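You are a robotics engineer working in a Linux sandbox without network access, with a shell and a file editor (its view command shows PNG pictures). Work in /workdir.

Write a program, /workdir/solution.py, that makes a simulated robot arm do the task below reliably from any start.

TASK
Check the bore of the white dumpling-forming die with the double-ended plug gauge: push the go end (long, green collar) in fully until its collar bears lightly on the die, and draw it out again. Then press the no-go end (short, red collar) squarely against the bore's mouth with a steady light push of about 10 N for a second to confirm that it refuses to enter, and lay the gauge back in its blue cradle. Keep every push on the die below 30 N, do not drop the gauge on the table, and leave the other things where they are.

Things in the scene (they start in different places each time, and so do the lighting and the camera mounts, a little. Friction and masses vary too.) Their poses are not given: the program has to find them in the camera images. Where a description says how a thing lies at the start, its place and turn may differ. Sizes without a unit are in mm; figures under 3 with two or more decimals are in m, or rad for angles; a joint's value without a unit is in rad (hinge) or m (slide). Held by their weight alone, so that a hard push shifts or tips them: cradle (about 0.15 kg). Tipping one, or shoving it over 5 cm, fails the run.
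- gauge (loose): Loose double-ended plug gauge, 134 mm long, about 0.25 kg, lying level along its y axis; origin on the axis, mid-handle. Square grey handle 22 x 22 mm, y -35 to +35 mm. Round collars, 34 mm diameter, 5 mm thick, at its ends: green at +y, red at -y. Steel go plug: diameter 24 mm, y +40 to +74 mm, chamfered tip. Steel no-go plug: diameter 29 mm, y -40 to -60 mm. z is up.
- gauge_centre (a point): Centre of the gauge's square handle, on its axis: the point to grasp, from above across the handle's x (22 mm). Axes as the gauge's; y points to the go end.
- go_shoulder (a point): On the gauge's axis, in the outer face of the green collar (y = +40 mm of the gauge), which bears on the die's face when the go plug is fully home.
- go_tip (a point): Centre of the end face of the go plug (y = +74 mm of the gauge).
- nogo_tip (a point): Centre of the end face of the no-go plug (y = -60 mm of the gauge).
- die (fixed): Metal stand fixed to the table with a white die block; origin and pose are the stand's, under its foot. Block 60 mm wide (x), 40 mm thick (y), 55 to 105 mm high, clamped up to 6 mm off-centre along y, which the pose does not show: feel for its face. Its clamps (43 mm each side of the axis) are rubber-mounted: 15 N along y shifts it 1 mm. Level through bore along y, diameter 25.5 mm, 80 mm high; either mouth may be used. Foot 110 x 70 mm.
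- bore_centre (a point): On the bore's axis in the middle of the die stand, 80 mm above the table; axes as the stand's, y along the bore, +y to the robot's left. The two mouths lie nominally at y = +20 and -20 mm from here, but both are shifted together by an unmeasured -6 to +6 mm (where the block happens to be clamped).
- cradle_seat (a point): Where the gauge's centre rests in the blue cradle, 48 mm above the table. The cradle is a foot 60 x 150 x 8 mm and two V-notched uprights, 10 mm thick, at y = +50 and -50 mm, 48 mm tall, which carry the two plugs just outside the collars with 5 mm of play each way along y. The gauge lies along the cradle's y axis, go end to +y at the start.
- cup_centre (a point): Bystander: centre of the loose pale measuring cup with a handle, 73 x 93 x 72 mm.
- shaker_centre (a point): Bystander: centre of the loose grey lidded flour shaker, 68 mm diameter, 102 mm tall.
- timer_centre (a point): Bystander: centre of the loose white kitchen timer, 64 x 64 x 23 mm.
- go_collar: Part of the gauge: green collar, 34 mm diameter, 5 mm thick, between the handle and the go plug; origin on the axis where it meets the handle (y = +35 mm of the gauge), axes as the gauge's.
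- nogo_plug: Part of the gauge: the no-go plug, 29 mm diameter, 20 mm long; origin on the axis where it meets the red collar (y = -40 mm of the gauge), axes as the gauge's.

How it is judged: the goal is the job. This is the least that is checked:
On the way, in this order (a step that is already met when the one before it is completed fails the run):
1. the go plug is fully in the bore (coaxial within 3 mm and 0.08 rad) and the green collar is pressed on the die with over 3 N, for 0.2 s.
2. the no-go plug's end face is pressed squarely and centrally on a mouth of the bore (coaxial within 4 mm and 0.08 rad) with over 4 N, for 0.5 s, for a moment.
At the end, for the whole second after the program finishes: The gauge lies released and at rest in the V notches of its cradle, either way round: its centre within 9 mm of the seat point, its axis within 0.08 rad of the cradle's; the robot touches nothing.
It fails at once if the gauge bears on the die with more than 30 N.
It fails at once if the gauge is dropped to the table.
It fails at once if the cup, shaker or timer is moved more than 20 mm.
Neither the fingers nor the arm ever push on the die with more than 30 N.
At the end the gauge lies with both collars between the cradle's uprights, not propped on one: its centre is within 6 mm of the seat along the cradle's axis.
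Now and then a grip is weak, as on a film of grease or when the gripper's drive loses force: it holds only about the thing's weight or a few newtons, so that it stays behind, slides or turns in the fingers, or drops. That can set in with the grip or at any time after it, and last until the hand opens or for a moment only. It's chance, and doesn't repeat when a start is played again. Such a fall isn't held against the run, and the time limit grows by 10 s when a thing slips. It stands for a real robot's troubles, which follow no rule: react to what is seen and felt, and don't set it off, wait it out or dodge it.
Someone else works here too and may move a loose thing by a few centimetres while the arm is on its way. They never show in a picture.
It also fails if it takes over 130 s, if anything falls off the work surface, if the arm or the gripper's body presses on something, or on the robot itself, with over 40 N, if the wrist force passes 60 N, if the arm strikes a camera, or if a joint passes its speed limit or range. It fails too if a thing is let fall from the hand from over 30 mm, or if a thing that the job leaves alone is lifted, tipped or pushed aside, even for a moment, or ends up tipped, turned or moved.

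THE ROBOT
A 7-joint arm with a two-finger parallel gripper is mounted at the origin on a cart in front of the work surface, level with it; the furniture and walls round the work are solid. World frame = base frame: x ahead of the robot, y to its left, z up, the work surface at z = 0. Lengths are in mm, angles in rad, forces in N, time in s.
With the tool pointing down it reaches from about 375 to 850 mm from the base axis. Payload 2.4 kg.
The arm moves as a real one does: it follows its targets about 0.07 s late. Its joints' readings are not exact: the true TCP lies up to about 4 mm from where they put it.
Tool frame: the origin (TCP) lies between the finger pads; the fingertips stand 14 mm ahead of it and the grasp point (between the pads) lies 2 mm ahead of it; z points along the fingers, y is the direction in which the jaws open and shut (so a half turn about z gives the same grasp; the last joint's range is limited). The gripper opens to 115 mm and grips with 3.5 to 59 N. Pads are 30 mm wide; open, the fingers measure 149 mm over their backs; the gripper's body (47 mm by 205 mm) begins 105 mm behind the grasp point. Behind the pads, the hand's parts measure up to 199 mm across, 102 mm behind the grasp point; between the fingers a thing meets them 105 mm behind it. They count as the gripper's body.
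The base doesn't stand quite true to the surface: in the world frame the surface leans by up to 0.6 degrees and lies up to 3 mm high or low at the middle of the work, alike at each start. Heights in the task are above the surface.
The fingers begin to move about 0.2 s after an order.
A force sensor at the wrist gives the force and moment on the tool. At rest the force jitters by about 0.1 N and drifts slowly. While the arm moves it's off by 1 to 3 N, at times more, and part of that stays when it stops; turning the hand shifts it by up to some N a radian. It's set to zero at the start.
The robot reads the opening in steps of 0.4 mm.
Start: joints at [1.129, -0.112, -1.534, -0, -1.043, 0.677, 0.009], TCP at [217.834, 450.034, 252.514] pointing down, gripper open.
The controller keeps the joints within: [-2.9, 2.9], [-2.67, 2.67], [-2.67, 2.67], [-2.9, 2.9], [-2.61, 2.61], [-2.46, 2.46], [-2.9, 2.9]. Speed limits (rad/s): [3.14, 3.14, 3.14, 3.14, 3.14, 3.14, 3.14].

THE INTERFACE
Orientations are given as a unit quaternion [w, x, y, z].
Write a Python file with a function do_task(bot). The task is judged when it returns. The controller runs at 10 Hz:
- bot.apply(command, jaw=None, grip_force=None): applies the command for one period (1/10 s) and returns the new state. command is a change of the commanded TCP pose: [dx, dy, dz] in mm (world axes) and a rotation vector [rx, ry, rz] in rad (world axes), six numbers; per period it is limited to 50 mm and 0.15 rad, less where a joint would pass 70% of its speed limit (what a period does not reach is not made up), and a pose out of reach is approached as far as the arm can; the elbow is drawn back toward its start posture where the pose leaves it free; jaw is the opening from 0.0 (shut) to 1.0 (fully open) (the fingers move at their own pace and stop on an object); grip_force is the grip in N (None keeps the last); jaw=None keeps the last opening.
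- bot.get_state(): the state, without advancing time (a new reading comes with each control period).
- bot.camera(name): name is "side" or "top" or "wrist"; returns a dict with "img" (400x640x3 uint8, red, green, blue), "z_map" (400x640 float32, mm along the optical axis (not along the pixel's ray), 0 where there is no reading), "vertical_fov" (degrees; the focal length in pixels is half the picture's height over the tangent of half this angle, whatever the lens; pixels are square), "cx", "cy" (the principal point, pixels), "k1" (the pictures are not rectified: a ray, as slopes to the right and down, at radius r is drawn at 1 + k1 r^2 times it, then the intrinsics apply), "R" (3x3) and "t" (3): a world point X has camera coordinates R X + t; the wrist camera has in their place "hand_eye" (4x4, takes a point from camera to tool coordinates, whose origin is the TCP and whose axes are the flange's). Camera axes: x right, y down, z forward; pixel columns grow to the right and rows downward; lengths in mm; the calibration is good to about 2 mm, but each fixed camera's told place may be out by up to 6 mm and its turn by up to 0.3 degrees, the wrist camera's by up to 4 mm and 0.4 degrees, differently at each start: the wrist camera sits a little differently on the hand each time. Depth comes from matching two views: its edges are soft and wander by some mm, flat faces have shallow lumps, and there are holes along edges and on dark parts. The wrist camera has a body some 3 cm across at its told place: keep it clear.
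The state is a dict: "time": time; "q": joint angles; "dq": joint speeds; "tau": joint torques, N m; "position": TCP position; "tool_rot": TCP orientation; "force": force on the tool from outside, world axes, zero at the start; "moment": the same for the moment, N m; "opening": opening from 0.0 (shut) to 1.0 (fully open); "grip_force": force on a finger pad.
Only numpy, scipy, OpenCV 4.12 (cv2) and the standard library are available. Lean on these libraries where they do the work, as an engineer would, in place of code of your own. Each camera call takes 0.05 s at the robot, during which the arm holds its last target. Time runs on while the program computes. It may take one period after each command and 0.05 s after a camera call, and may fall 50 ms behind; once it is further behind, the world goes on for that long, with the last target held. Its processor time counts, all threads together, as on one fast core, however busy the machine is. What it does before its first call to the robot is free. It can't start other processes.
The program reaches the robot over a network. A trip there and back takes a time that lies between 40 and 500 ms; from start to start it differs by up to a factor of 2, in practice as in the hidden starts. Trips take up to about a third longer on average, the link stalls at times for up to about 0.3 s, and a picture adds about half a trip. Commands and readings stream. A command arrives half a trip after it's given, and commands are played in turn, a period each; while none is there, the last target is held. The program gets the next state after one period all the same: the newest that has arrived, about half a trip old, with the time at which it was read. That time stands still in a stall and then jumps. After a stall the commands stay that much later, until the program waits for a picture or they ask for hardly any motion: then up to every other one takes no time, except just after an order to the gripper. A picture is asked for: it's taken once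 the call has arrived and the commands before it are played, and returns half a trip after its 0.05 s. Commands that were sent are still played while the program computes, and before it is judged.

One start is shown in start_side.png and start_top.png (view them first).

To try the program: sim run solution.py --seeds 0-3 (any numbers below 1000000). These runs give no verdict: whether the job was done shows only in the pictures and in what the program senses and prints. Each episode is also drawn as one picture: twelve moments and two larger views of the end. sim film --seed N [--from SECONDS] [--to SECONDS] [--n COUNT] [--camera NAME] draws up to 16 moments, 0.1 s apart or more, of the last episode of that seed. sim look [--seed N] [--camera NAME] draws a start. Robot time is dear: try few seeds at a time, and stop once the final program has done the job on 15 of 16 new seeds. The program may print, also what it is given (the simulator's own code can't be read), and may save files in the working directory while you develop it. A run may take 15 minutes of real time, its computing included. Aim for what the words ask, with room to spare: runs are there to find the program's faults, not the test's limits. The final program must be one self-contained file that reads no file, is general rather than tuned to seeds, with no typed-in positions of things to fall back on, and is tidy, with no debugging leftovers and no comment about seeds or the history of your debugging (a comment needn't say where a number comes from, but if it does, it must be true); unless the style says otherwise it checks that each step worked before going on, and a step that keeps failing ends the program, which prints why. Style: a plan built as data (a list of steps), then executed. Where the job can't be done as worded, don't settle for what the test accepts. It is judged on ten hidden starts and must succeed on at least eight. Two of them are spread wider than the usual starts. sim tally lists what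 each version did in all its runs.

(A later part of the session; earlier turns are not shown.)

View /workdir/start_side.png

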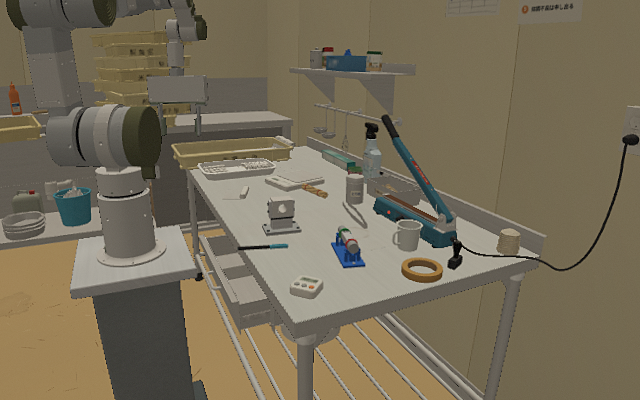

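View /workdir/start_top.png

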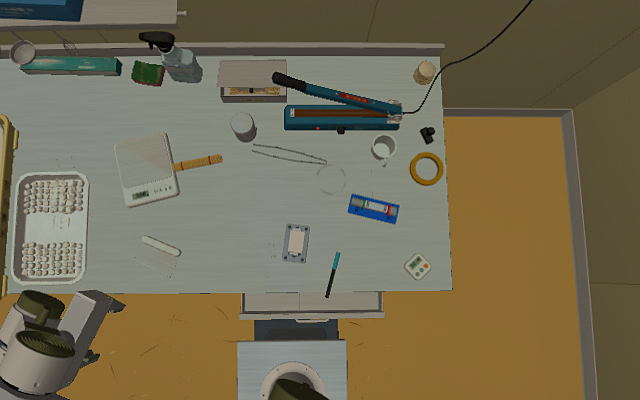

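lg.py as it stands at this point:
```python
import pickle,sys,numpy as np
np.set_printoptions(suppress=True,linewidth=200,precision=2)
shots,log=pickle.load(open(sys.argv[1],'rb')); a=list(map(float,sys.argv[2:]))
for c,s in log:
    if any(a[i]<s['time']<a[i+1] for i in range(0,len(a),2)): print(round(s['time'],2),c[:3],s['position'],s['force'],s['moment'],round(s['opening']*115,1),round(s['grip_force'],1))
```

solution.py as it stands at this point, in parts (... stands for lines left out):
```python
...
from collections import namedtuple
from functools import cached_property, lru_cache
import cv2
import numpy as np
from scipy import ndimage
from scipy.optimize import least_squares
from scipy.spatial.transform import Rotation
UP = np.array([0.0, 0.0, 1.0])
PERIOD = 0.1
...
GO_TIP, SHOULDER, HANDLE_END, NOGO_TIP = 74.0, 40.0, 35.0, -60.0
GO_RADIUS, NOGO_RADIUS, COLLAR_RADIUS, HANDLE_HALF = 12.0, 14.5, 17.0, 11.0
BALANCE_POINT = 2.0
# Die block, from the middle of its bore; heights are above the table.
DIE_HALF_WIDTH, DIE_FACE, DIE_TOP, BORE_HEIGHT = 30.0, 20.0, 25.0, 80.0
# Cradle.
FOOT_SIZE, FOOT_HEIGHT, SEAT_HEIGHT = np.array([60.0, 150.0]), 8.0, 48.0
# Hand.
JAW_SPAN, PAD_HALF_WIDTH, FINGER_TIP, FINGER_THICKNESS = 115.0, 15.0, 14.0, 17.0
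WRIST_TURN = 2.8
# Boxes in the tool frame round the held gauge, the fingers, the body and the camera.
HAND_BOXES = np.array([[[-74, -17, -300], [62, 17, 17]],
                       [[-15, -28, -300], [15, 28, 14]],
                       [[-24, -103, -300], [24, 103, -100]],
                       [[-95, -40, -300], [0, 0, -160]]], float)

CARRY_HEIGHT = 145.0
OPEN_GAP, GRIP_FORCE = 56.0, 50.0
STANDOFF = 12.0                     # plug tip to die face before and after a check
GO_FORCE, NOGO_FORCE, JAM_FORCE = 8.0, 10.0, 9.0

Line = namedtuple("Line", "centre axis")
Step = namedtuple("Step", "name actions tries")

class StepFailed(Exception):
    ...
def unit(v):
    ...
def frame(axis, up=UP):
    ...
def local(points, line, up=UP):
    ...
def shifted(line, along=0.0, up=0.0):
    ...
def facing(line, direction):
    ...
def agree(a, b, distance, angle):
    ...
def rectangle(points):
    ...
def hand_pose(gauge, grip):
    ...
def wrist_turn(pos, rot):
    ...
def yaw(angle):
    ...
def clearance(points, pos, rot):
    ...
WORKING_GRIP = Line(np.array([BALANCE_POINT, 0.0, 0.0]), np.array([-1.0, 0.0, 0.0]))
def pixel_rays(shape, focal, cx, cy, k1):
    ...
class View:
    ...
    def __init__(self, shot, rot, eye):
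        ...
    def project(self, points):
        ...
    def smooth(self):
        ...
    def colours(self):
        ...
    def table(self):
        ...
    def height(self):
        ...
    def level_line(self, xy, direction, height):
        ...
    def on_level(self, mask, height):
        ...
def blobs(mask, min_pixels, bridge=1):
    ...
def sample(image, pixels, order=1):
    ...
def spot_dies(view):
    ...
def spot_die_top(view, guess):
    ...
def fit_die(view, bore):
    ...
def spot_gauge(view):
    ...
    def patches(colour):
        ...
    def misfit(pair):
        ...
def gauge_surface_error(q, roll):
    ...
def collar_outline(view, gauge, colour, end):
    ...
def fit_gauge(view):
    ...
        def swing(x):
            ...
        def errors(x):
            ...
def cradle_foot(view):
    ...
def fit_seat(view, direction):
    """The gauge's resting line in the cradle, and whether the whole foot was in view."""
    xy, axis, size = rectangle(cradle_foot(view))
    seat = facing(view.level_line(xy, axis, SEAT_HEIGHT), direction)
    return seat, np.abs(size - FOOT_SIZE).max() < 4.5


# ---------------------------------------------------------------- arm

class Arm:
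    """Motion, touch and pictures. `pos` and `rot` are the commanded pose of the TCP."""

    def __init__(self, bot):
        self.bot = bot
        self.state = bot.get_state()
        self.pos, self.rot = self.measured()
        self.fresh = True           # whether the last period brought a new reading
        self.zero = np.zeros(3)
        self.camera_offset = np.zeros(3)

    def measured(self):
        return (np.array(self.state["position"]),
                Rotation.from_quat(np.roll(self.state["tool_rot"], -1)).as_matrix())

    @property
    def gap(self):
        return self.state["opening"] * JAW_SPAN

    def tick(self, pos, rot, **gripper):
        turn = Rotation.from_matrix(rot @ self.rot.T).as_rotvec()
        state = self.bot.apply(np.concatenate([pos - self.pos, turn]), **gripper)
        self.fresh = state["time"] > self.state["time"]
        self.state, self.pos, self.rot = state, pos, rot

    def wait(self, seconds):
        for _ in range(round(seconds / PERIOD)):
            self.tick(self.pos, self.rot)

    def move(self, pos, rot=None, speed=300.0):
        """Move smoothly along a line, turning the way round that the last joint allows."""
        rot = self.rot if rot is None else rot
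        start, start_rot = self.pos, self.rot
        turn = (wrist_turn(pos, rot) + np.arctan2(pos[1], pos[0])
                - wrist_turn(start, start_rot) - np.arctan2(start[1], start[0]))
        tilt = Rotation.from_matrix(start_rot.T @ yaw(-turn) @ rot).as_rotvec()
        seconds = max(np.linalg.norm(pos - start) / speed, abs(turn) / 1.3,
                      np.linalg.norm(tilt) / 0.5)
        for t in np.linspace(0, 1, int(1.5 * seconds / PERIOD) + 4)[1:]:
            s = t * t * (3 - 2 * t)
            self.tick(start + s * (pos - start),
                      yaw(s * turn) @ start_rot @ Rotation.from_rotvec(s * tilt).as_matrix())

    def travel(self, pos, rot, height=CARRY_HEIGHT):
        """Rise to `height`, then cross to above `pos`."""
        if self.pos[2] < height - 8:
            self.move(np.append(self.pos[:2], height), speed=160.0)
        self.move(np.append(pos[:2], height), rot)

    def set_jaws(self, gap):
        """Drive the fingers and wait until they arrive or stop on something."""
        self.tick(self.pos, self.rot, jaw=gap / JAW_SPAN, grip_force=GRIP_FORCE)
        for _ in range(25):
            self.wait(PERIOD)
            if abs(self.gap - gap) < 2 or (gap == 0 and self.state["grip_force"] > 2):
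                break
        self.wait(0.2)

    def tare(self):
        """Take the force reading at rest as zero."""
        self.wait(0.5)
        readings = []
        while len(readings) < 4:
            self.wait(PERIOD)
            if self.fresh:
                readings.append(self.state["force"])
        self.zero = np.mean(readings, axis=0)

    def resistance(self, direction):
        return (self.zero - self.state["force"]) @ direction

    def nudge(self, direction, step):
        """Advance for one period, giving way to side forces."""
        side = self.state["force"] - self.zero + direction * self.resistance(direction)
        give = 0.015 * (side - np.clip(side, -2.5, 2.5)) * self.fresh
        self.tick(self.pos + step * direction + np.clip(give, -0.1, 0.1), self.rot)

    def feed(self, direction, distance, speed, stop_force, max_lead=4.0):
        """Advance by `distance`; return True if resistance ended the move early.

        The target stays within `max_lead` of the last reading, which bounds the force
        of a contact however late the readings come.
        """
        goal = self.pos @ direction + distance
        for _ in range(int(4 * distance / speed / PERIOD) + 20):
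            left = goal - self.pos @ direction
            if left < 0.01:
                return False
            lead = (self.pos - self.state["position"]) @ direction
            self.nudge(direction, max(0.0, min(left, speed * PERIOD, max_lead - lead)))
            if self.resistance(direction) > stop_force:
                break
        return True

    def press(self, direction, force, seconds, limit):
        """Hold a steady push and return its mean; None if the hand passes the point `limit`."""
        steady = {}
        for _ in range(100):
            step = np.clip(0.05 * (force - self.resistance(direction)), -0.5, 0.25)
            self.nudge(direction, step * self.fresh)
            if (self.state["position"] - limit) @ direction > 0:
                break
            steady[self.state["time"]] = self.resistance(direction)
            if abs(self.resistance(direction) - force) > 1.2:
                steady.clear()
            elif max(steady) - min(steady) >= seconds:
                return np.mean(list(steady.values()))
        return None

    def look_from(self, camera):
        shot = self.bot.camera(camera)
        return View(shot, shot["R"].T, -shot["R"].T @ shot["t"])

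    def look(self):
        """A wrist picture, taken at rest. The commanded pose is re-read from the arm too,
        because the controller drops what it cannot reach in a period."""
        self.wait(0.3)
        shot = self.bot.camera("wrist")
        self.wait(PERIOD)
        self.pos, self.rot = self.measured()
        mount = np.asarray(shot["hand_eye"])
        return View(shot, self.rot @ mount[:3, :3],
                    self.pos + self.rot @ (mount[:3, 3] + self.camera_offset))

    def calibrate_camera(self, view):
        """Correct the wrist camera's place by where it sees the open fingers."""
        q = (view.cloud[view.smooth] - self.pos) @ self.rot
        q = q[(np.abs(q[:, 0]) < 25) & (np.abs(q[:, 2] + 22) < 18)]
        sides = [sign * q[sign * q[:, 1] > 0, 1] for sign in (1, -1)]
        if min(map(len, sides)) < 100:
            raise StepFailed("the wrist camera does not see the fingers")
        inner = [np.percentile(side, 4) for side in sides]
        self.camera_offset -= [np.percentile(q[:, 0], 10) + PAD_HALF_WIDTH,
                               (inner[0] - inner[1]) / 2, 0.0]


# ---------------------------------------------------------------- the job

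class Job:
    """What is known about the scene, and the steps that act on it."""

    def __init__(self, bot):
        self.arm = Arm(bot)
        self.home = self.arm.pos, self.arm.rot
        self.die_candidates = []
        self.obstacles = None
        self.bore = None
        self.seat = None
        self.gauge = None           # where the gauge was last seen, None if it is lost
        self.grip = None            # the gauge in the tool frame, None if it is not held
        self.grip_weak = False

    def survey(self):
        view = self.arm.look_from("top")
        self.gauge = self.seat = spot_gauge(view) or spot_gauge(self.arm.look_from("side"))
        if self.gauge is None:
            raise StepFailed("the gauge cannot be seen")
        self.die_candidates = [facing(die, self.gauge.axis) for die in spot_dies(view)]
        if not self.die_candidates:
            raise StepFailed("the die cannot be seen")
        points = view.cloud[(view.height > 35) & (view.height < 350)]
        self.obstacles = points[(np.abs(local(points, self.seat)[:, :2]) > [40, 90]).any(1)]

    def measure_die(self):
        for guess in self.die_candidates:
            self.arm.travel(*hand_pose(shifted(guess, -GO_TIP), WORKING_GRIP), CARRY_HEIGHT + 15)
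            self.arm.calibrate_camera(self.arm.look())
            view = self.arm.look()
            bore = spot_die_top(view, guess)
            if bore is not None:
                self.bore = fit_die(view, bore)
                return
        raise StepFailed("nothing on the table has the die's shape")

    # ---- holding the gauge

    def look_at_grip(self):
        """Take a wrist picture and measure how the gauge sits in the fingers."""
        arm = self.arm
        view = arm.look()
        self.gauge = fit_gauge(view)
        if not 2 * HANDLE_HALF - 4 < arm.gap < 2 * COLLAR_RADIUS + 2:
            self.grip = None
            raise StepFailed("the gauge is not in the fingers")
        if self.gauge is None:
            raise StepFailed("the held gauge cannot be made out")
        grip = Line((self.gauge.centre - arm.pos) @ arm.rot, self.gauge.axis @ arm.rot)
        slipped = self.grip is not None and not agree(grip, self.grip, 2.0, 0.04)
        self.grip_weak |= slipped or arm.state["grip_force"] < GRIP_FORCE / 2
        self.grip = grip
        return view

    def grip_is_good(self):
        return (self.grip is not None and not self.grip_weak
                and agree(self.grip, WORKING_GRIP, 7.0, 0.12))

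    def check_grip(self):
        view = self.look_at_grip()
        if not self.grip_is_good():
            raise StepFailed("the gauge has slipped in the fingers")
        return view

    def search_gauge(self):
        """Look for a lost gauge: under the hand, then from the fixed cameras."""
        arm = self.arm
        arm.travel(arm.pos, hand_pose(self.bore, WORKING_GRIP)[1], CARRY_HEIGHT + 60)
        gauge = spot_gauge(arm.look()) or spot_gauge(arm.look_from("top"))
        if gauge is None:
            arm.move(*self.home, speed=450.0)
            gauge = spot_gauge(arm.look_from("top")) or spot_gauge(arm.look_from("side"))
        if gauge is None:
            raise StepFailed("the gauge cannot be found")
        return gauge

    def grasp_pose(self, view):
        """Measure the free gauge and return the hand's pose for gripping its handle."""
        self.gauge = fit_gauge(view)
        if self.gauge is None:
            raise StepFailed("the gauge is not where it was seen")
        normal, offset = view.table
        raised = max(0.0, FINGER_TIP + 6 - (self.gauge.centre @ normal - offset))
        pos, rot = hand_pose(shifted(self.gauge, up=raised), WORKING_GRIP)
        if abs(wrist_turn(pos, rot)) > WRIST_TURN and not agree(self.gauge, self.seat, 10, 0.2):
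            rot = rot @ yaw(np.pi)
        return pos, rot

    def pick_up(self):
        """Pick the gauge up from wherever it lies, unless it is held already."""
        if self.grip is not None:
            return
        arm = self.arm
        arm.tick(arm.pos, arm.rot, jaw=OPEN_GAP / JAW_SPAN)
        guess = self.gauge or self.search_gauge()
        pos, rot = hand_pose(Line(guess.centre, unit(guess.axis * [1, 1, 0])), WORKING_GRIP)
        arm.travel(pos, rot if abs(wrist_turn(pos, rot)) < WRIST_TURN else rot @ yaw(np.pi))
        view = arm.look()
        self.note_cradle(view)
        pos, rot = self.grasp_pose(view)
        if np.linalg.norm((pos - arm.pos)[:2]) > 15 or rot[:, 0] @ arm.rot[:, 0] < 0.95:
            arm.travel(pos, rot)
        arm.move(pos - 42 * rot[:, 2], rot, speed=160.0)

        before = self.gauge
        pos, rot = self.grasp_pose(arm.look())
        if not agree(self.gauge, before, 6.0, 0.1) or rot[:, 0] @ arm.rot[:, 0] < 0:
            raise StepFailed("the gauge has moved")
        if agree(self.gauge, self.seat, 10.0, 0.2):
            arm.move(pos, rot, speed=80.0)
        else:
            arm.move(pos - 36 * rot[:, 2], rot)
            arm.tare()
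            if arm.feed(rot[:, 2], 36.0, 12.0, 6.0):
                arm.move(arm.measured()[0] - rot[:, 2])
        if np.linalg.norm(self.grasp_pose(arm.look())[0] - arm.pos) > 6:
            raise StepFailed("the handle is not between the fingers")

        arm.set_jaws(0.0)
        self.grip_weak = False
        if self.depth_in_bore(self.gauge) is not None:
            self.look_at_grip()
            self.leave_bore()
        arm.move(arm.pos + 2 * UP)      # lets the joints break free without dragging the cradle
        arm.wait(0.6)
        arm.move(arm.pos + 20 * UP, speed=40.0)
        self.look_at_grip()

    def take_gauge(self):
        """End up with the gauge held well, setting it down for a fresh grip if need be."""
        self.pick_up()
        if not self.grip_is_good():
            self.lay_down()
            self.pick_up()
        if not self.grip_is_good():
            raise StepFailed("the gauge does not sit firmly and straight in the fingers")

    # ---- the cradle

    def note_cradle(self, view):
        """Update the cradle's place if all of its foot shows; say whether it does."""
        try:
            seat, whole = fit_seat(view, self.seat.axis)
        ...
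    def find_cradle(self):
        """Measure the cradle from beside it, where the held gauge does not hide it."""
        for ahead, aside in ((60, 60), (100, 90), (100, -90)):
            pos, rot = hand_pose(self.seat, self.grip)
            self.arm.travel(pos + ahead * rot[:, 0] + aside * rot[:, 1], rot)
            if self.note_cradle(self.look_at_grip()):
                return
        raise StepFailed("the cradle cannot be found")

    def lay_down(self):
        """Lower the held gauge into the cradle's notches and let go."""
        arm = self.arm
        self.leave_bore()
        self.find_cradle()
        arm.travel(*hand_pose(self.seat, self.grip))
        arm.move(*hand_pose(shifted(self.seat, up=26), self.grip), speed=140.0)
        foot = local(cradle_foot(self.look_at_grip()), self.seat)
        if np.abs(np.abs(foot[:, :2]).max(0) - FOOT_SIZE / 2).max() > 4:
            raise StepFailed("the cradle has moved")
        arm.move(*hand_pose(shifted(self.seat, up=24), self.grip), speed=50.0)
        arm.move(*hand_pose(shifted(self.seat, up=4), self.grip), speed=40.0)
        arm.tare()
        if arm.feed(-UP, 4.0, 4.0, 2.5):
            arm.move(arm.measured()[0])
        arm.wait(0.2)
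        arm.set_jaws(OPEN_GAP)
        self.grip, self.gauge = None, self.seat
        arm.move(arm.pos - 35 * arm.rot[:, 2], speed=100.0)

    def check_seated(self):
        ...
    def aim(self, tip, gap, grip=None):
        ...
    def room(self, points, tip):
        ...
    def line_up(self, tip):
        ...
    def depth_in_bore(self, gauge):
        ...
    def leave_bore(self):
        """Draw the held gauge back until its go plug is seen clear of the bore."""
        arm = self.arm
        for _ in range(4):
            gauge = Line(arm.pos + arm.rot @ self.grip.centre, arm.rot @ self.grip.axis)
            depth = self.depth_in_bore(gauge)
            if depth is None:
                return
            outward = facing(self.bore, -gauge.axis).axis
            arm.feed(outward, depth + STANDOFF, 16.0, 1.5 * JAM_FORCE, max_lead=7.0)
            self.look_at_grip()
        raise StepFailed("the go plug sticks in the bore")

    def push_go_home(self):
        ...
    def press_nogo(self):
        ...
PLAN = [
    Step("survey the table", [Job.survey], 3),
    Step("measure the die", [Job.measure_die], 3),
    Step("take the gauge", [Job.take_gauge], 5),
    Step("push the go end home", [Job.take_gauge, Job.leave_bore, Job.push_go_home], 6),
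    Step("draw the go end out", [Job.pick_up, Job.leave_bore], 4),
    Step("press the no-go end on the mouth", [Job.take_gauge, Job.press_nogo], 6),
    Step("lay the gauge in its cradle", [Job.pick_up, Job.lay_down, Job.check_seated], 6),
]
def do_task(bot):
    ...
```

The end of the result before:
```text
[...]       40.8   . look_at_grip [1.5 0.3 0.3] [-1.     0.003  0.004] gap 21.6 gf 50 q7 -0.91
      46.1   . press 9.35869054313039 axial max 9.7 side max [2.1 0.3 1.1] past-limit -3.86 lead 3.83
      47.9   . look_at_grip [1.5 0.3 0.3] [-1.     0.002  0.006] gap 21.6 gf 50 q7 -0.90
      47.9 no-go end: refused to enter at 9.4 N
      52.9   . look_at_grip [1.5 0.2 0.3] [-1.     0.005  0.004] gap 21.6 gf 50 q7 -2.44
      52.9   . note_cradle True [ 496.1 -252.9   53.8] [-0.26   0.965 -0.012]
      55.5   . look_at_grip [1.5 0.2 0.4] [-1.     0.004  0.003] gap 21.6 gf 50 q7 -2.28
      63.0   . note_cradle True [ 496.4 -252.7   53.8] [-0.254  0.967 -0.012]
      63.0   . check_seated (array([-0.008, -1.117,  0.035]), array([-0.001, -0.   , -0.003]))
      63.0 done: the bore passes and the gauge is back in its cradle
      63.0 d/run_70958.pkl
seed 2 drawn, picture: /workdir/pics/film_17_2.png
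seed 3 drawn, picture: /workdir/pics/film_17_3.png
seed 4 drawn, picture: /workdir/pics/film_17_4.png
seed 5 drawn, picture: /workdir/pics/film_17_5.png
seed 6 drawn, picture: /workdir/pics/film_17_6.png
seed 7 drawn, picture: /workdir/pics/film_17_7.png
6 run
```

```bash
cd /workdir; python3 lg.py d/run_42143.pkl 14.6 16.6 | cut -c1-80; cat > p2.py <<'E'
exec(open('p.py').read())
between('        self.find_cradle()\n','        arm.wait(0.2)\n        arm.set_jaws(OPEN_GAP)','''        if not agree(self.held_gauge(), shifted(self.seat, up=12), 16.0, 0.8):
            self.find_cradle()
            arm.travel(*hand_pose(self.seat, self.grip))
            arm.move(*hand_pose(shifted(self.seat, up=26), self.grip), speed=140.0)
        foot = local(cradle_foot(self.look_at_grip()), self.seat)
        if np.abs(np.abs(foot[:, :2]).max(0) - FOOT_SIZE / 2).max() > 4:
            arm.travel(arm.pos, arm.rot)
            raise StepFailed("the cradle has moved")
        above = local(self.gauge.centre, self.seat)[2]
        if above > 3:
            arm.move(*hand_pose(shifted(self.seat, up=above), self.grip), speed=50.0)
            arm.move(*hand_pose(shifted(self.seat, up=3), self.grip), speed=40.0)
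            arm.tare()
            if arm.feed(-UP, 3.0, 4.0, 2.5):
                arm.move(arm.measured()[0])
''')
r('''            gauge = Line(arm.pos + arm.rot @ self.grip.centre, arm.rot @ self.grip.axis)
''','''            gauge = self.held_gauge()
''')
r('''    def grip_is_good''','''    def held_gauge(self):
        return Line(self.arm.pos + self.arm.rot @ self.grip.centre, self.arm.rot @ self.grip.axis)

    def grip_is_good''')
open('solution.py','w').write(s)
E
python3 p2.py
cat > inj.py <<'E'
def _inject():
    st={'t0':None,'on':False,'done':False}
    def hook(k):
        if k.get('jaw')==0 and st['t0'] is None: st['t0']=B.t
        if st['on']:
            if MODE=='drop' and B.t>st['t1']+.6: st['on']=False; return dict(k,jaw=0.)
            if k.get('jaw',0)>0: st['on']=False
        if st['t0'] is not None and not st['done'] and B.t>=st['t0']+WHEN:
            st.update(on=True,done=True,t1=B.t); print('INJECT',MODE)
            return dict(k,jaw=.36) if MODE=='drop' else dict(k,grip_force=3.5)
        return k
    B.hook=hook
    ap=B.apply
    def apply(c,**k):
        s=dict(ap(c,**k))
        if st['on'] and s['grip_force']>1: s['grip_force']=50.
        return s
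    B.apply=apply
E
cat > t.sh <<'E'
(cat solution.py wrap.py inj.py; echo "MODE='$1';WHEN=$2") > devi.py; sim run devi.py --seeds $3 | grep -v -e calibrate -e 'feed False' -e 'room [0-9][0-9]' -e printed:
E
bash t.sh drop 5.5 8; bash t.sh weak 12 9; bash t.sh weak 31 10; bash t.sh drop 3.8 11
```

```text
14.68 [0. 0. 0.] [592.15 198.01  46.26] [ 0.45 -0.07  0.11] [-0.02 -0.04 -0.  ] 
14.78 [0. 0. 0.] [592.2  198.03  46.27] [ 0.4  -0.52  0.31] [-0.02  0.02 -0.  ] 
14.88 [0. 0. 0.] [592.2  198.03  46.27] [ 0.39 -0.38  0.41] [-0.04  0.02 -0.01] 
14.98 [0. 0. 0.] [592.19 198.02  46.27] [ 0.82 -0.47  0.28] [-0.02 -0.05  0.  ] 
15.08 [0.   0.   0.52] [592.19 198.03  46.28] [ 0.85 -0.58  0.47] [-0.   -0.1   
15.18 [0.   0.   0.96] [592.19 198.02  46.28] [ 0.76 -0.48  0.25] [ 0.03 -0.14  
15.28 [0.   0.   0.52] [592.18 198.02  46.28] [ 1.41 -0.25  0.35] [ 0.03 -0.21  
15.38 [0. 0. 0.] [592.16 198.01  46.28] [ 1.87 -0.    0.06] [ 0.06 -0.26  0.01] 
15.48 [0. 0. 0.] [591.8  197.92  46.27] [ 1.14 -0.1   0.41] [ 0.1  -0.28  0.  ] 
15.58 [0. 0. 0.] [591.53 197.83  46.27] [1.57 0.05 0.5 ] [ 0.12 -0.29  0.01] 21.
15.68 [0. 0. 0.] [591.32 197.76  46.28] [ 1.37 -0.24  0.04] [ 0.12 -0.24  0.  ] 
15.78 [0. 0. 0.] [591.16 197.7   46.34] [ 1.02 -0.19 -0.97] [ 0.09 -0.19 -0.01] 
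15.88 [0. 0. 0.] [590.86 197.55  46.46] [ 0.87 -0.94 -1.49] [ 0.   -0.13 -0.01] 
15.98 [0.   0.   0.56] [590.62 197.46  46.57] [ 0.82 -0.51 -2.22] [-0.01 -0.11 -
16.08 [0.   0.   1.52] [590.55 197.47  46.7 ] [ 0.41 -0.37 -2.12] [-0.01 -0.03 -
16.18 [0.   0.   2.24] [590.61 197.5   46.8 ] [ 0.17 -0.23 -2.38] [-0.01 -0.01 -
16.28 [0.   0.   2.72] [590.83 197.58  47.02] [ 0.32 -0.44 -2.68] [-0.02 -0.01  
16.38 [0.   0.   2.96] [590.9  197.6   48.26] [-0.   -0.46 -3.  ] [-0.02  0.   -
16.48 [0.   0.   2.96] [591.59 197.85  51.02] [-0.04 -0.21 -1.89] [-0.01 -0.03  
16.58 [0.   0.   2.72] [591.87 197.93  54.06] [ 0.87 -1.62 -3.17] [-0.01 -0.01 -
seed 8: ran (79.69 s, 0.05 s of it while the program computed)
  peaks (forces smoothed over 0.04 s; joint_speed as a share of its limit): {'wrist_N': 9.93, 'joint_speed': 0.31}
       9.4   . note_cradle True [435.4  41.5  51.2] [ 0.104  0.995 -0.01 ]
      16.4   . look_at_grip [1.9 0.2 0.2] [-1.     0.002  0.003] gap 21.6 gf 50 q7 -1.35
      18.2 INJECT drop
      20.4 push the go end home, try 1: the gauge is not in the fingers
      24.9   . note_cradle False [435.4  41.5  51.2] [ 0.104  0.995 -0.01 ]
      36.1   . look_at_grip [ 1.9  0.2 -0.2] [-1.    -0.     0.003] gap 21.6 gf 50 q7 -1.82
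      39.3   . look_at_grip [ 1.9  0.1 -0.2] [-1.    -0.002  0.004] gap 21.6 gf 50 q7 -2.37
      41.1   . look_at_grip [ 1.8  0.3 -0.2] [-1.    -0.004  0.001] gap 21.6 gf 50 q7 -2.37
      50.2   . press 7.269004473236477 axial max 7.7 side max [1.8 0.3 1.5] past-limit -2.47 lead 3.12
      50.2 go end: fully in, collar pressed with 7.3 N
      54.5   . look_at_grip [ 1.9  0.3 -0.1] [-1.    -0.001  0.003] gap 21.6 gf 50 q7 -2.37
      57.3   . look_at_grip [ 1.8  0.4 -0.2] [-1.    -0.004  0.002] gap 21.6 gf 50 q7 -2.07
      59.1   . look_at_grip [ 1.9  0.3 -0.2] [-1.    -0.003  0.003] gap 21.6 gf 50 q7 -2.08
      64.2   . press 9.524830199386738 axial max 9.9 side max [1.7 0.3 1.3] past-limit -4.10 lead 3.12
      65.8   . look_at_grip [ 1.9  0.4 -0.2] [-1.    -0.005  0.001] gap 21.6 gf 50 q7 -2.07
      65.8 no-go end: refused to enter at 9.5 N
      68.5   . look_at_grip [ 1.9  0.2 -0.3] [-1.    -0.002  0.003] gap 21.6 gf 50 q7 -1.48
      68.5   . note_cradle True [433.3  41.1  51.4] [ 0.106  0.994 -0.01 ]
      71.0   . look_at_grip [ 1.9  0.2 -0.2] [-1.     0.002  0.002] gap 21.6 gf 50 q7 -1.35
      78.2   . note_cradle True [433.7  40.7  52.1] [ 0.11   0.994 -0.011]
      78.2   . check_seated (array([-0.205,  0.013, -0.211]), array([ 0.005, -0.001, -0.001]))
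      78.2 done: the bore passes and the gauge is back in its cradle
      78.2 d/run_50781.pkl
seed 8 drawn, picture: /workdir/pics/film_18_8.png
1 run
seed 9: ran (110.7 s, 0.06 s of it while the program computed)
  peaks (forces smoothed over 0.04 s; joint_speed as a share of its limit): {'wrist_N': 10.25, 'joint_speed': 0.27}
      10.4   . note_cradle True [519.   99.1  48.5] [-0.328  0.945 -0.003]
      18.1   . look_at_grip [2.3 0.1 0.1] [-1.     0.002  0.003] gap 21.6 gf 50 q7 -1.71
      22.5   . look_at_grip [2.3 0.  0.2] [-1.     0.     0.002] gap 21.6 gf 50 q7 -2.24
      24.5   . look_at_grip [ 2.3 -0.   0.2] [-1.     0.002  0.003] gap 21.6 gf 50 q7 -2.24
      26.2 INJECT weak
      36.5   . press None axial max 6.7 side max [1.5 0.2 1.6] past-limit 0.03 lead 2.60
      36.5 push the go end home, try 1: the collar could not be held against the die
      41.5   . look_at_grip [6.1 0.1 1.3] [-1.     0.003  0.005] gap 21.9 gf 50 q7 -2.24
      45.7   . look_at_grip [ 6.1 -0.   1.2] [-1.     0.002  0.005] gap 21.9 gf 50 q7 -1.83
      45.7   . note_cradle True [518.1  98.9  50.1] [-0.331  0.944 -0.003]
      48.4   . look_at_grip [6.1 0.1 1.2] [-1.     0.002  0.005] gap 21.9 gf 50 q7 -1.70
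      55.7   . note_cradle True [518.2  98.4  49.9] [-0.328  0.945 -0.003]
      63.4   . look_at_grip [ 2.3 -0.   0.2] [-1.     0.002  0.   ] gap 21.6 gf 50 q7 -1.70
      67.9   . look_at_grip [ 2.2 -0.1  0.2] [-1.     0.004  0.002] gap 21.6 gf 50 q7 -2.24
      69.9   . look_at_grip [ 2.3 -0.   0.3] [-1.     0.002  0.   ] gap 21.6 gf 50 q7 -2.24
      78.9   . press 7.363738051344466 axial max 7.7 side max [1.4 0.2 2.4] past-limit -3.17 lead 2.79
      78.9 go end: fully in, collar pressed with 7.4 N
      83.8   . look_at_grip [2.3 0.  0.2] [-1.     0.003  0.001] gap 21.6 gf 50 q7 -2.24
      86.8   . look_at_grip [2.2 0.1 0.2] [-1.    -0.001  0.001] gap 21.6 gf 50 q7 -1.98
      88.8   . look_at_grip [2.2 0.2 0.2] [-1.     0.001  0.002] gap 21.6 gf 50 q7 -1.98
      94.0   . press 9.444964022345319 axial max 9.8 side max [0.9 0.1 2.3] past-limit -3.45 lead 3.82
      95.9   . look_at_grip [2.2 0.2 0.2] [-1.    -0.001 -0.001] gap 21.6 gf 50 q7 -1.98
      95.9 no-go end: refused to enter at 9.4 N
      99.1   . look_at_grip [ 2.3 -0.   0.2] [-1.     0.003  0.003] gap 21.6 gf 50 q7 -1.84
      99.1   . note_cradle True [516.7  98.5  50.2] [-0.327  0.945 -0.003]
     101.7   . look_at_grip [2.3 0.  0.2] [-1.     0.003  0.003] gap 21.6 gf 50 q7 -1.70
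     109.1   . note_cradle True [517.   97.8  49.8] [-0.318  0.948 -0.004]
     109.1   . check_seated (array([0.036, 0.087, 0.121]), array([0.001, 0.   , 0.001]))
     109.1 done: the bore passes and the gauge is back in its cradle
     109.1 d/run_43821.pkl
seed 9 drawn, picture: /workdir/pics/film_19_9.png
1 run
seed 10: ran (109.5 s, 0.06 s of it while the program computed)
  peaks (forces smoothed over 0.04 s; joint_speed as a share of its limit): {'wrist_N': 10.25, 'joint_speed': 0.26}
       9.9   . note_cradle True [473.8   5.9  50.3] [-0.266  0.964 -0.008]
      17.2   . look_at_grip [1.  0.5 0.2] [-1.     0.002  0.002] gap 21.6 gf 50 q7 -1.81
      21.3   . look_at_grip [1.1 0.5 0.4] [-1.     0.005  0.002] gap 21.6 gf 50 q7 -2.05
      23.2   . look_at_grip [1.1 0.5 0.3] [-1.     0.006  0.002] gap 21.6 gf 50 q7 -2.05
      31.9   . press 7.367734693797088 axial max 7.6 side max [1.4 0.2 1.2] past-limit -2.28 lead 2.37
      31.9 go end: fully in, collar pressed with 7.4 N
      36.2   . look_at_grip [1.1 0.5 0.3] [-1.     0.006  0.003] gap 21.6 gf 50 q7 -2.05
      39.1   . look_at_grip [1.1 0.7 0.3] [-1.    -0.     0.002] gap 21.6 gf 50 q7 -1.75
      41.0   . look_at_grip [1.1 0.7 0.3] [-1.     0.003  0.002] gap 21.6 gf 50 q7 -1.76
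      44.5 INJECT weak
      47.5   . press None axial max 9.0 side max [0.6 0.1 2.1] past-limit 0.07 lead 2.76
      49.3   . look_at_grip [-4.   0.5  1. ] [-1.     0.003  0.017] gap 21.9 gf 50 q7 -1.75
      49.3 press the no-go end on the mouth, try 1: the gauge slipped in the fingers during the push
      52.2   . look_at_grip [-4.   0.6  0.9] [-1.     0.005  0.018] gap 21.9 gf 50 q7 -2.00
      52.2   . note_cradle True [470.9   4.9  49.6] [-0.273  0.962 -0.007]
      54.8   . look_at_grip [-4.   0.5  1. ] [-1.     0.002  0.017] gap 21.9 gf 50 q7 -1.84
      61.9   . note_cradle True [469.6   5.3  49.9] [-0.271  0.963 -0.008]
      69.2   . look_at_grip [ 1.9  0.6 12.5] [-1.     0.005  0.002] gap 21.6 gf 50 q7 -1.81
      69.2 press the no-go end on the mouth, try 2: the gauge does not sit firmly and straight in the fingers
      70.1   . look_at_grip [ 1.9  0.6 12.5] [-1.     0.007  0.003] gap 21.6 gf 50 q7 -1.81
      76.6   . note_cradle True [468.3   4.   50.3] [-0.273  0.962 -0.008]
      83.8   . look_at_grip [2.  0.6 0.6] [-1.     0.002  0.002] gap 21.6 gf 50 q7 -1.81
      87.0   . look_at_grip [1.9 0.6 0.6] [-1.     0.002  0.   ] gap 21.6 gf 50 q7 -1.75
      88.9   . look_at_grip [2.  0.7 0.6] [-1.     0.001  0.   ] gap 21.6 gf 50 q7 -1.75
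      93.7   . press 9.502144602606391 axial max 10.0 side max [0.6 0.1 2.3] past-limit -4.38 lead 3.43
      95.3   . look_at_grip [1.9 0.6 0.5] [-1.     0.002  0.002] gap 21.6 gf 50 q7 -1.75
      95.3 no-go end: refused to enter at 9.5 N
      98.2   . look_at_grip [1.9 0.5 0.4] [-1.     0.004  0.004] gap 21.6 gf 50 q7 -1.99
      98.2   . note_cradle True [466.1   4.1  49.3] [-0.274  0.962 -0.007]
     100.8   . look_at_grip [2.  0.6 0.5] [-1.     0.001  0.   ] gap 21.6 gf 50 q7 -1.82
     107.9   . note_cradle True [465.    3.4  50.4] [-0.276  0.961 -0.008]
     107.9   . check_seated (array([ 0.72 , -0.088, -0.343]), array([0.003, 0.001, 0.002]))
     107.9 done: the bore passes and the gauge is back in its cradle
     107.9 d/run_58218.pkl
seed 10 drawn, picture: /workdir/pics/film_20_10.png
1 run
seed 11: ran (73.6 s, 0.05 s of it while the program computed)
  peaks (forces smoothed over 0.04 s; joint_speed as a share of its limit): {'wrist_N': 10.66, 'joint_speed': 0.23}
       7.6   . note_cradle True [ 478.1 -241.4   51.7] [ 0.292  0.956 -0.01 ]
      14.6   . look_at_grip [1.8 0.  0.5] [-1.     0.     0.005] gap 21.6 gf 50 q7 -1.72
      14.7 INJECT drop
      17.8 push the go end home, try 1: the gauge is not in the fingers
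      22.4   . note_cradle True [ 475.  -240.5   51.4] [ 0.286  0.958 -0.01 ]
      29.3   . look_at_grip [1.9 0.  0.7] [-1.     0.002  0.005] gap 29.0 gf 50 q7 -1.72
      32.4   . look_at_grip [1.9 0.  0.8] [-1.     0.001  0.   ] gap 29.0 gf 50 q7 -1.36
      34.2   . look_at_grip [1.9 0.1 0.7] [-1.     0.001  0.003] gap 29.0 gf 50 q7 -1.36
      42.3   . press 7.397625792702287 axial max 7.8 side max [0.7 0.1 2.3] past-limit -2.72 lead 2.26
      42.3 go end: fully in, collar pressed with 7.4 N
      46.5   . look_at_grip [1.9 0.1 0.7] [-1.     0.001  0.003] gap 29.0 gf 50 q7 -1.36
      49.3   . look_at_grip [1.9 0.  0.7] [-1.     0.002  0.004] gap 29.0 gf 50 q7 -1.05
      51.2   . look_at_grip [1.9 0.1 0.8] [-1.    -0.001  0.003] gap 29.0 gf 50 q7 -1.05
      56.4   . press 9.403772486881786 axial max 9.6 side max [2.1 0.5 1.1] past-limit -3.77 lead 3.28
      58.0   . look_at_grip [1.9 0.  0.7] [-1.     0.     0.004] gap 29.0 gf 50 q7 -1.05
      58.0 no-go end: refused to enter at 9.4 N
      62.4   . look_at_grip [1.9 0.1 0.7] [-1.     0.001  0.002] gap 29.0 gf 50 q7 -1.87
      62.4   . note_cradle True [ 474.4 -240.2   52. ] [ 0.287  0.958 -0.01 ]
      64.9   . look_at_grip [1.9 0.  0.7] [-1.     0.001  0.003] gap 29.0 gf 50 q7 -1.73
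      72.1   . note_cradle True [ 475.2 -240.3   51.3] [ 0.286  0.958 -0.01 ]
      72.1   . check_seated (array([-0.399, -0.871, -0.104]), array([-0.   , -0.   , -0.002]))
      72.1 done: the bore passes and the gauge is back in its cradle
      72.1 d/run_57169.pkl
seed 11 drawn, picture: /workdir/pics/film_21_11.png
1 run
```

```bash
cd /workdir; cat > p3.py <<'E'
exec(open('p.py').read())
r("OPEN_GAP, GRIP_FORCE = 56.0","OPEN_GAP, GRIP_FORCE = 50.0")
r("arm.move(*self.home, speed=450.0)","arm.move(*self.home)")
r('''        start, start_rot = self.pos, self.rot
''','''        if -rot[2, 2] < np.cos(MAX_TILT):
            raise StepFailed("the hand would have to lean too far")
        start, start_rot = self.pos, self.rot
''')
r("WRIST_TURN = 2.8","WRIST_TURN, MAX_TILT = 2.8, 0.95")
between('    def grasp_pose','    # ---- the cradle','''    def in_cradle(self, gauge):
        return agree(gauge, self.seat, 10.0, 0.2)

    def grasp_pose(self, gauge):
        """The hand's pose on the handle, turned about if the wrist cannot reach it otherwise."""
        pos, rot = hand_pose(gauge, WORKING_GRIP)
        if abs(wrist_turn(pos, rot)) > WRIST_TURN and not self.in_cradle(gauge):
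            rot = rot @ yaw(np.pi)
        return pos, rot

    def sight_handle(self, view):
        """Measure the free gauge; return a grasp pose with the fingertips clear of the table."""
        self.gauge = fit_gauge(view)
        if self.gauge is None:
            raise StepFailed("the gauge is not where it was seen")
        normal, offset = view.table
        raised = max(0.0, FINGER_TIP + 6 - (self.gauge.centre @ normal - offset))
        return self.grasp_pose(shifted(self.gauge, up=raised))

    def pick_up(self):
        """Pick the gauge up from wherever it lies, unless it is held already."""
        if self.grip is not None:
            return
        arm = self.arm
        arm.tick(arm.pos, arm.rot, jaw=OPEN_GAP / JAW_SPAN)
        guess = self.gauge or self.search_gauge()
        hover = max(CARRY_HEIGHT, guess.centre[2] + 85)
        arm.travel(*self.grasp_pose(Line(guess.centre, unit(guess.axis * [1, 1, 0]))), hover)
        view = arm.look()
        self.note_cradle(view)
        pos, rot = self.sight_handle(view)
        if np.linalg.norm((pos - arm.pos)[:2]) > 15 or rot[:, 0] @ arm.rot[:, 0] < 0.95:
            arm.travel(pos, rot, hover)
        arm.move(pos - 42 * rot[:, 2], rot, speed=160.0)

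        before = self.gauge
        pos, rot = self.sight_handle(arm.look())
        if not agree(self.gauge, before, 6.0, 0.1) or rot[:, 0] @ arm.rot[:, 0] < 0.95:
            raise StepFailed("the gauge has moved")
        if self.in_cradle(self.gauge):
            arm.move(pos, rot, speed=80.0)
        else:
            arm.move(pos - 34 * rot[:, 2], rot)
            arm.tare()
            if arm.feed(rot[:, 2], 34.0, 12.0, 6.0):
                arm.move(arm.measured()[0] - rot[:, 2])
        self.close_and_lift()

    def close_and_lift(self):
        """Centre the open fingers on the handle between them, grip it and lift it a little."""
        arm = self.arm
        pos, rot = self.sight_handle(arm.look())
        miss = np.abs((pos - arm.pos) @ rot)
        if (miss > [25, 8, 25]).any() or rot[:, 1] @ arm.rot[:, 1] < 0.95:
            raise StepFailed("the handle is not between the fingers")
        if not agree(Line(pos, rot[:, 0]), Line(arm.pos, arm.rot[:, 0]), 1.5, 0.02):
            arm.move(pos, rot, speed=40.0)
        arm.set_jaws(0.0)
        self.grip_weak = False
        if self.depth_in_bore(self.gauge) is not None:
            self.look_at_grip()
            self.leave_bore()
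        arm.move(arm.pos + 2 * UP)      # the joints stick at first, which would drag the cradle
        arm.wait(0.6)
        arm.move(arm.pos + 20 * UP, speed=40.0)
        self.look_at_grip()

    def take_gauge(self):
        """End up with the gauge held well, setting it down for a fresh grip if need be."""
        self.pick_up()
        if not self.grip_is_good():
            self.lay_down()
            self.close_and_lift()
        if not self.grip_is_good():
            raise StepFailed("the gauge does not sit firmly and straight in the fingers")

''')
r('''        arm.move(arm.pos - 35 * arm.rot[:, 2], speed=100.0)
''','')
r('''        if self.pos[2] < height - 8:
''','''        if self.pos[2] < height - 8:
''')
r('''            self.arm.travel(pos + ahead * rot[:, 0] + aside * rot[:, 1], rot)
''','''            droop = GO_TIP * abs(self.held_gauge().axis[2])
            self.arm.travel(pos + ahead * rot[:, 0] + aside * rot[:, 1], rot, CARRY_HEIGHT + droop)
''')
open('solution.py','w').write(s)
E
python3 p3.py
cat > inj2.py <<'E'
def _odd(name,dx,dz,tilt,flip):
    def act(job):
        print('==== ODD',name); a=job.arm
        job.lay_down()
        p,R=a.pos,a.rot
        R2=R@Rotation.from_rotvec([0,tilt,0]).as_matrix()@yaw(np.pi*flip)
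        if flip: a.travel(p,R2)
        a.move(p+dx*R[:,0]+dz*UP,R2,speed=80); a.wait(.3); a.set_jaws(0.); a.move(a.pos+80*UP,speed=60); a.move(a.pos,R@yaw(np.pi*flip)); job.look_at_grip()
    return [Step(name,[act],1),PLAN[2]]
PLAN[3:]=sum([_odd(*o) for o in ODD],[])
E
t2(){ (cat solution.py wrap.py; echo "ODD=$1"; cat inj2.py) > devi.py; sim run devi.py --seeds $2 | grep -v -e calibrate -e 'room [0-9][0-9]' -e printed: ; }
t2 "[('a',17,0,0,0),('b',-16,0,0,0),('flip',0,0,0,1)]" 12; t2 "[('t+',0,0,.55,0),('t-',0,0,-.55,0),('t2',0,12,.25,0)]" 13
```

```text
seed 12: ran (111.67 s, 0.07 s of it while the program computed)
  peaks (forces smoothed over 0.04 s; joint_speed as a share of its limit): {'wrist_N': 4.18, 'joint_speed': 0.39}
       9.9   . note_cradle True [603.6  67.3  51.9] [-0.208  0.978 -0.009]
      17.5   . look_at_grip [0.8 0.4 0.5] [-1.     0.004  0.002] gap 21.6 gf 50 q7 -1.65
      17.5 ==== ODD a
      18.4   . look_at_grip [0.9 0.4 0.5] [-1.     0.004  0.002] gap 21.6 gf 50 q7 -1.65
      21.4   . feed False axial max 0.2 side max [0.4 0.3 0. ]
      28.3   . look_at_grip [-16.1   0.4   0.6] [-1.     0.003  0.002] gap 21.6 gf 50 q7 -1.68
      30.4   . look_at_grip [-16.1   0.3   0.5] [-1.     0.006  0.004] gap 21.6 gf 50 q7 -1.80
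      30.4   . note_cradle True [602.3  66.5  51.8] [-0.208  0.978 -0.008]
      33.0   . look_at_grip [-16.1   0.3   0.6] [-1.     0.002  0.001] gap 21.6 gf 50 q7 -1.68
      36.1   . feed False axial max 0.4 side max [0.7 0.3 0. ]
      43.1   . look_at_grip [ 2.4  0.5 -0.1] [-1.     0.001  0.006] gap 21.6 gf 50 q7 -1.65
      43.1 ==== ODD b
      44.1   . look_at_grip [2.4 0.4 0. ] [-1.     0.001  0.004] gap 21.6 gf 50 q7 -1.65
      47.1   . feed False axial max 0.4 side max [0.3 0.4 0. ]
      54.0   . look_at_grip [18.5  0.5 -0.2] [-1.    -0.001  0.01 ] gap 21.6 gf 50 q7 -1.63
      56.0   . look_at_grip [18.6  0.5 -0.2] [-1.   -0.    0.01] gap 21.6 gf 50 q7 -1.75
      56.0   . note_cradle True [600.8  66.1  51.9] [-0.206  0.978 -0.009]
      58.7   . look_at_grip [18.6  0.6 -0.1] [-1.    -0.001  0.01 ] gap 21.6 gf 50 q7 -1.63
      61.8   . feed False axial max 1.0 side max [0.4 0.2 0. ]
      68.9   . look_at_grip [2.2 0.5 0.2] [-1.    -0.    -0.001] gap 21.6 gf 50 q7 -1.64
      68.9 ==== ODD flip
      69.9   . look_at_grip [2.2 0.5 0.2] [-1.     0.001  0.   ] gap 21.6 gf 50 q7 -1.64
      72.9   . feed False axial max 0.4 side max [0.4 0.2 0. ]
      86.2   . look_at_grip [-2.9  0.4  0.4] [ 1.     0.    -0.009] gap 21.6 gf 50 q7 1.49
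      88.2   . look_at_grip [-2.9  0.3  0.4] [ 1.     0.001 -0.009] gap 21.6 gf 50 q7 1.60
      88.2   . note_cradle True [600.3  65.1  51.6] [-0.203  0.979 -0.006]
      90.9   . look_at_grip [-2.9  0.3  0.4] [ 1.     0.001 -0.008] gap 21.6 gf 50 q7 1.50
      94.0   . feed False axial max 0.1 side max [0.6 0.5 0. ]
      96.3 take the gauge, try 1: the handle is not between the fingers
     102.3   . note_cradle True [596.4  65.3  49.7] [-0.198  0.98  -0.009]
     110.0   . look_at_grip [1.9 0.4 0.3] [-1.     0.004  0.005] gap 21.6 gf 50 q7 -1.64
     110.0 done: the bore passes and the gauge is back in its cradle
     110.0 d/run_73754.pkl
seed 12 drawn, picture: /workdir/pics/film_22_12.png
1 run
seed 13: ran (62.13 s, 0.05 s of it while the program computed)
  peaks (forces smoothed over 0.04 s; joint_speed as a share of its limit): {'wrist_N': 3.39, 'joint_speed': 0.28}
      10.7   . note_cradle True [563.5 172.2  50. ] [ 0.387  0.922 -0.004]
      18.2   . look_at_grip [2.4 0.1 0.1] [-1.     0.001  0.007] gap 21.6 gf 50 q7 -0.86
      18.2 ==== ODD t+
      19.2   . look_at_grip [2.4 0.1 0.1] [-1.     0.001  0.003] gap 21.6 gf 50 q7 -0.86
      22.2   . feed False axial max 0.8 side max [0.3 0.3 0. ]
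      31.7   . look_at_grip [1.  0.2 2.2] [-0.856 -0.001 -0.518] gap 21.6 gf 50 q7 -0.87
      35.3   . look_at_grip [0.9 0.4 2.2] [-0.855 -0.001 -0.519] gap 21.6 gf 50 q7 -0.65
      35.3   . note_cradle False [563.5 172.2  50. ] [ 0.387  0.922 -0.004]
      36.7   . look_at_grip [1.  0.3 2.2] [-0.855 -0.001 -0.518] gap 21.6 gf 50 q7 -0.61
      36.7   . note_cradle False [563.5 172.2  50. ] [ 0.387  0.922 -0.004]
      38.7   . look_at_grip [0.9 0.2 2.1] [-0.856  0.002 -0.518] gap 21.6 gf 50 q7 -0.83
      38.7   . note_cradle False [563.5 172.2  50. ] [ 0.387  0.922 -0.004]
      38.7 take the gauge, try 1: the cradle cannot be found
      40.7   . look_at_grip [1.  0.4 2.1] [-0.855 -0.002 -0.518] gap 21.6 gf 50 q7 -0.62
      40.7   . note_cradle False [563.5 172.2  50. ] [ 0.387  0.922 -0.004]
      42.1   . look_at_grip [1.  0.2 2.2] [-0.855 -0.001 -0.518] gap 21.6 gf 50 q7 -0.61
      42.1   . note_cradle False [563.5 172.2  50. ] [ 0.387  0.922 -0.004]
      44.2   . look_at_grip [0.8 0.3 2.1] [-0.856 -0.    -0.517] gap 21.6 gf 50 q7 -0.83
      44.2   . note_cradle False [563.5 172.2  50. ] [ 0.387  0.922 -0.004]
      44.2 take the gauge, try 2: the cradle cannot be found
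      46.1   . look_at_grip [0.9 0.5 2.2] [-0.854 -0.005 -0.52 ] gap 21.6 gf 50 q7 -0.63
      46.1   . note_cradle False [563.5 172.2  50. ] [ 0.387  0.922 -0.004]
      47.5   . look_at_grip [0.9 0.3 2.1] [-0.855 -0.001 -0.518] gap 21.6 gf 50 q7 -0.62
      47.5   . note_cradle False [563.5 172.2  50. ] [ 0.387  0.922 -0.004]
      49.6   . look_at_grip [0.8 0.3 2.1] [-0.855 -0.001 -0.518] gap 21.6 gf 50 q7 -0.83
      49.6   . note_cradle False [563.5 172.2  50. ] [ 0.387  0.922 -0.004]
      49.6 take the gauge, try 3: the cradle cannot be found
      51.5   . look_at_grip [0.9 0.4 2.2] [-0.855 -0.004 -0.519] gap 21.6 gf 50 q7 -0.63
      51.5   . note_cradle False [563.5 172.2  50. ] [ 0.387  0.922 -0.004]
      53.0   . look_at_grip [1.  0.3 2.1] [-0.856 -0.001 -0.518] gap 21.6 gf 50 q7 -0.62
      53.0   . note_cradle False [563.5 172.2  50. ] [ 0.387  0.922 -0.004]
      55.0   . look_at_grip [0.8 0.4 2.2] [-0.855 -0.001 -0.518] gap 21.6 gf 50 q7 -0.83
      55.0   . note_cradle False [563.5 172.2  50. ] [ 0.387  0.922 -0.004]
      55.0 take the gauge, try 4: the cradle cannot be found
      56.9   . look_at_grip [0.9 0.4 2.2] [-0.856 -0.003 -0.517] gap 21.6 gf 50 q7 -0.63
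      56.9   . note_cradle False [563.5 172.2  50. ] [ 0.387  0.922 -0.004]
      58.4   . look_at_grip [0.9 0.3 2.2] [-0.855 -0.002 -0.519] gap 21.6 gf 50 q7 -0.61
      58.4   . note_cradle False [563.5 172.2  50. ] [ 0.387  0.922 -0.004]
      60.5   . look_at_grip [0.9 0.2 2.2] [-0.856  0.001 -0.516] gap 21.6 gf 50 q7 -0.83
      60.5   . note_cradle False [563.5 172.2  50. ] [ 0.387  0.922 -0.004]
      60.5 take the gauge, try 5: the cradle cannot be found
      60.5 stopped: could not take the gauge
      60.5 d/run_33721.pkl
seed 13 drawn, picture: /workdir/pics/film_23_13.png
1 run
```

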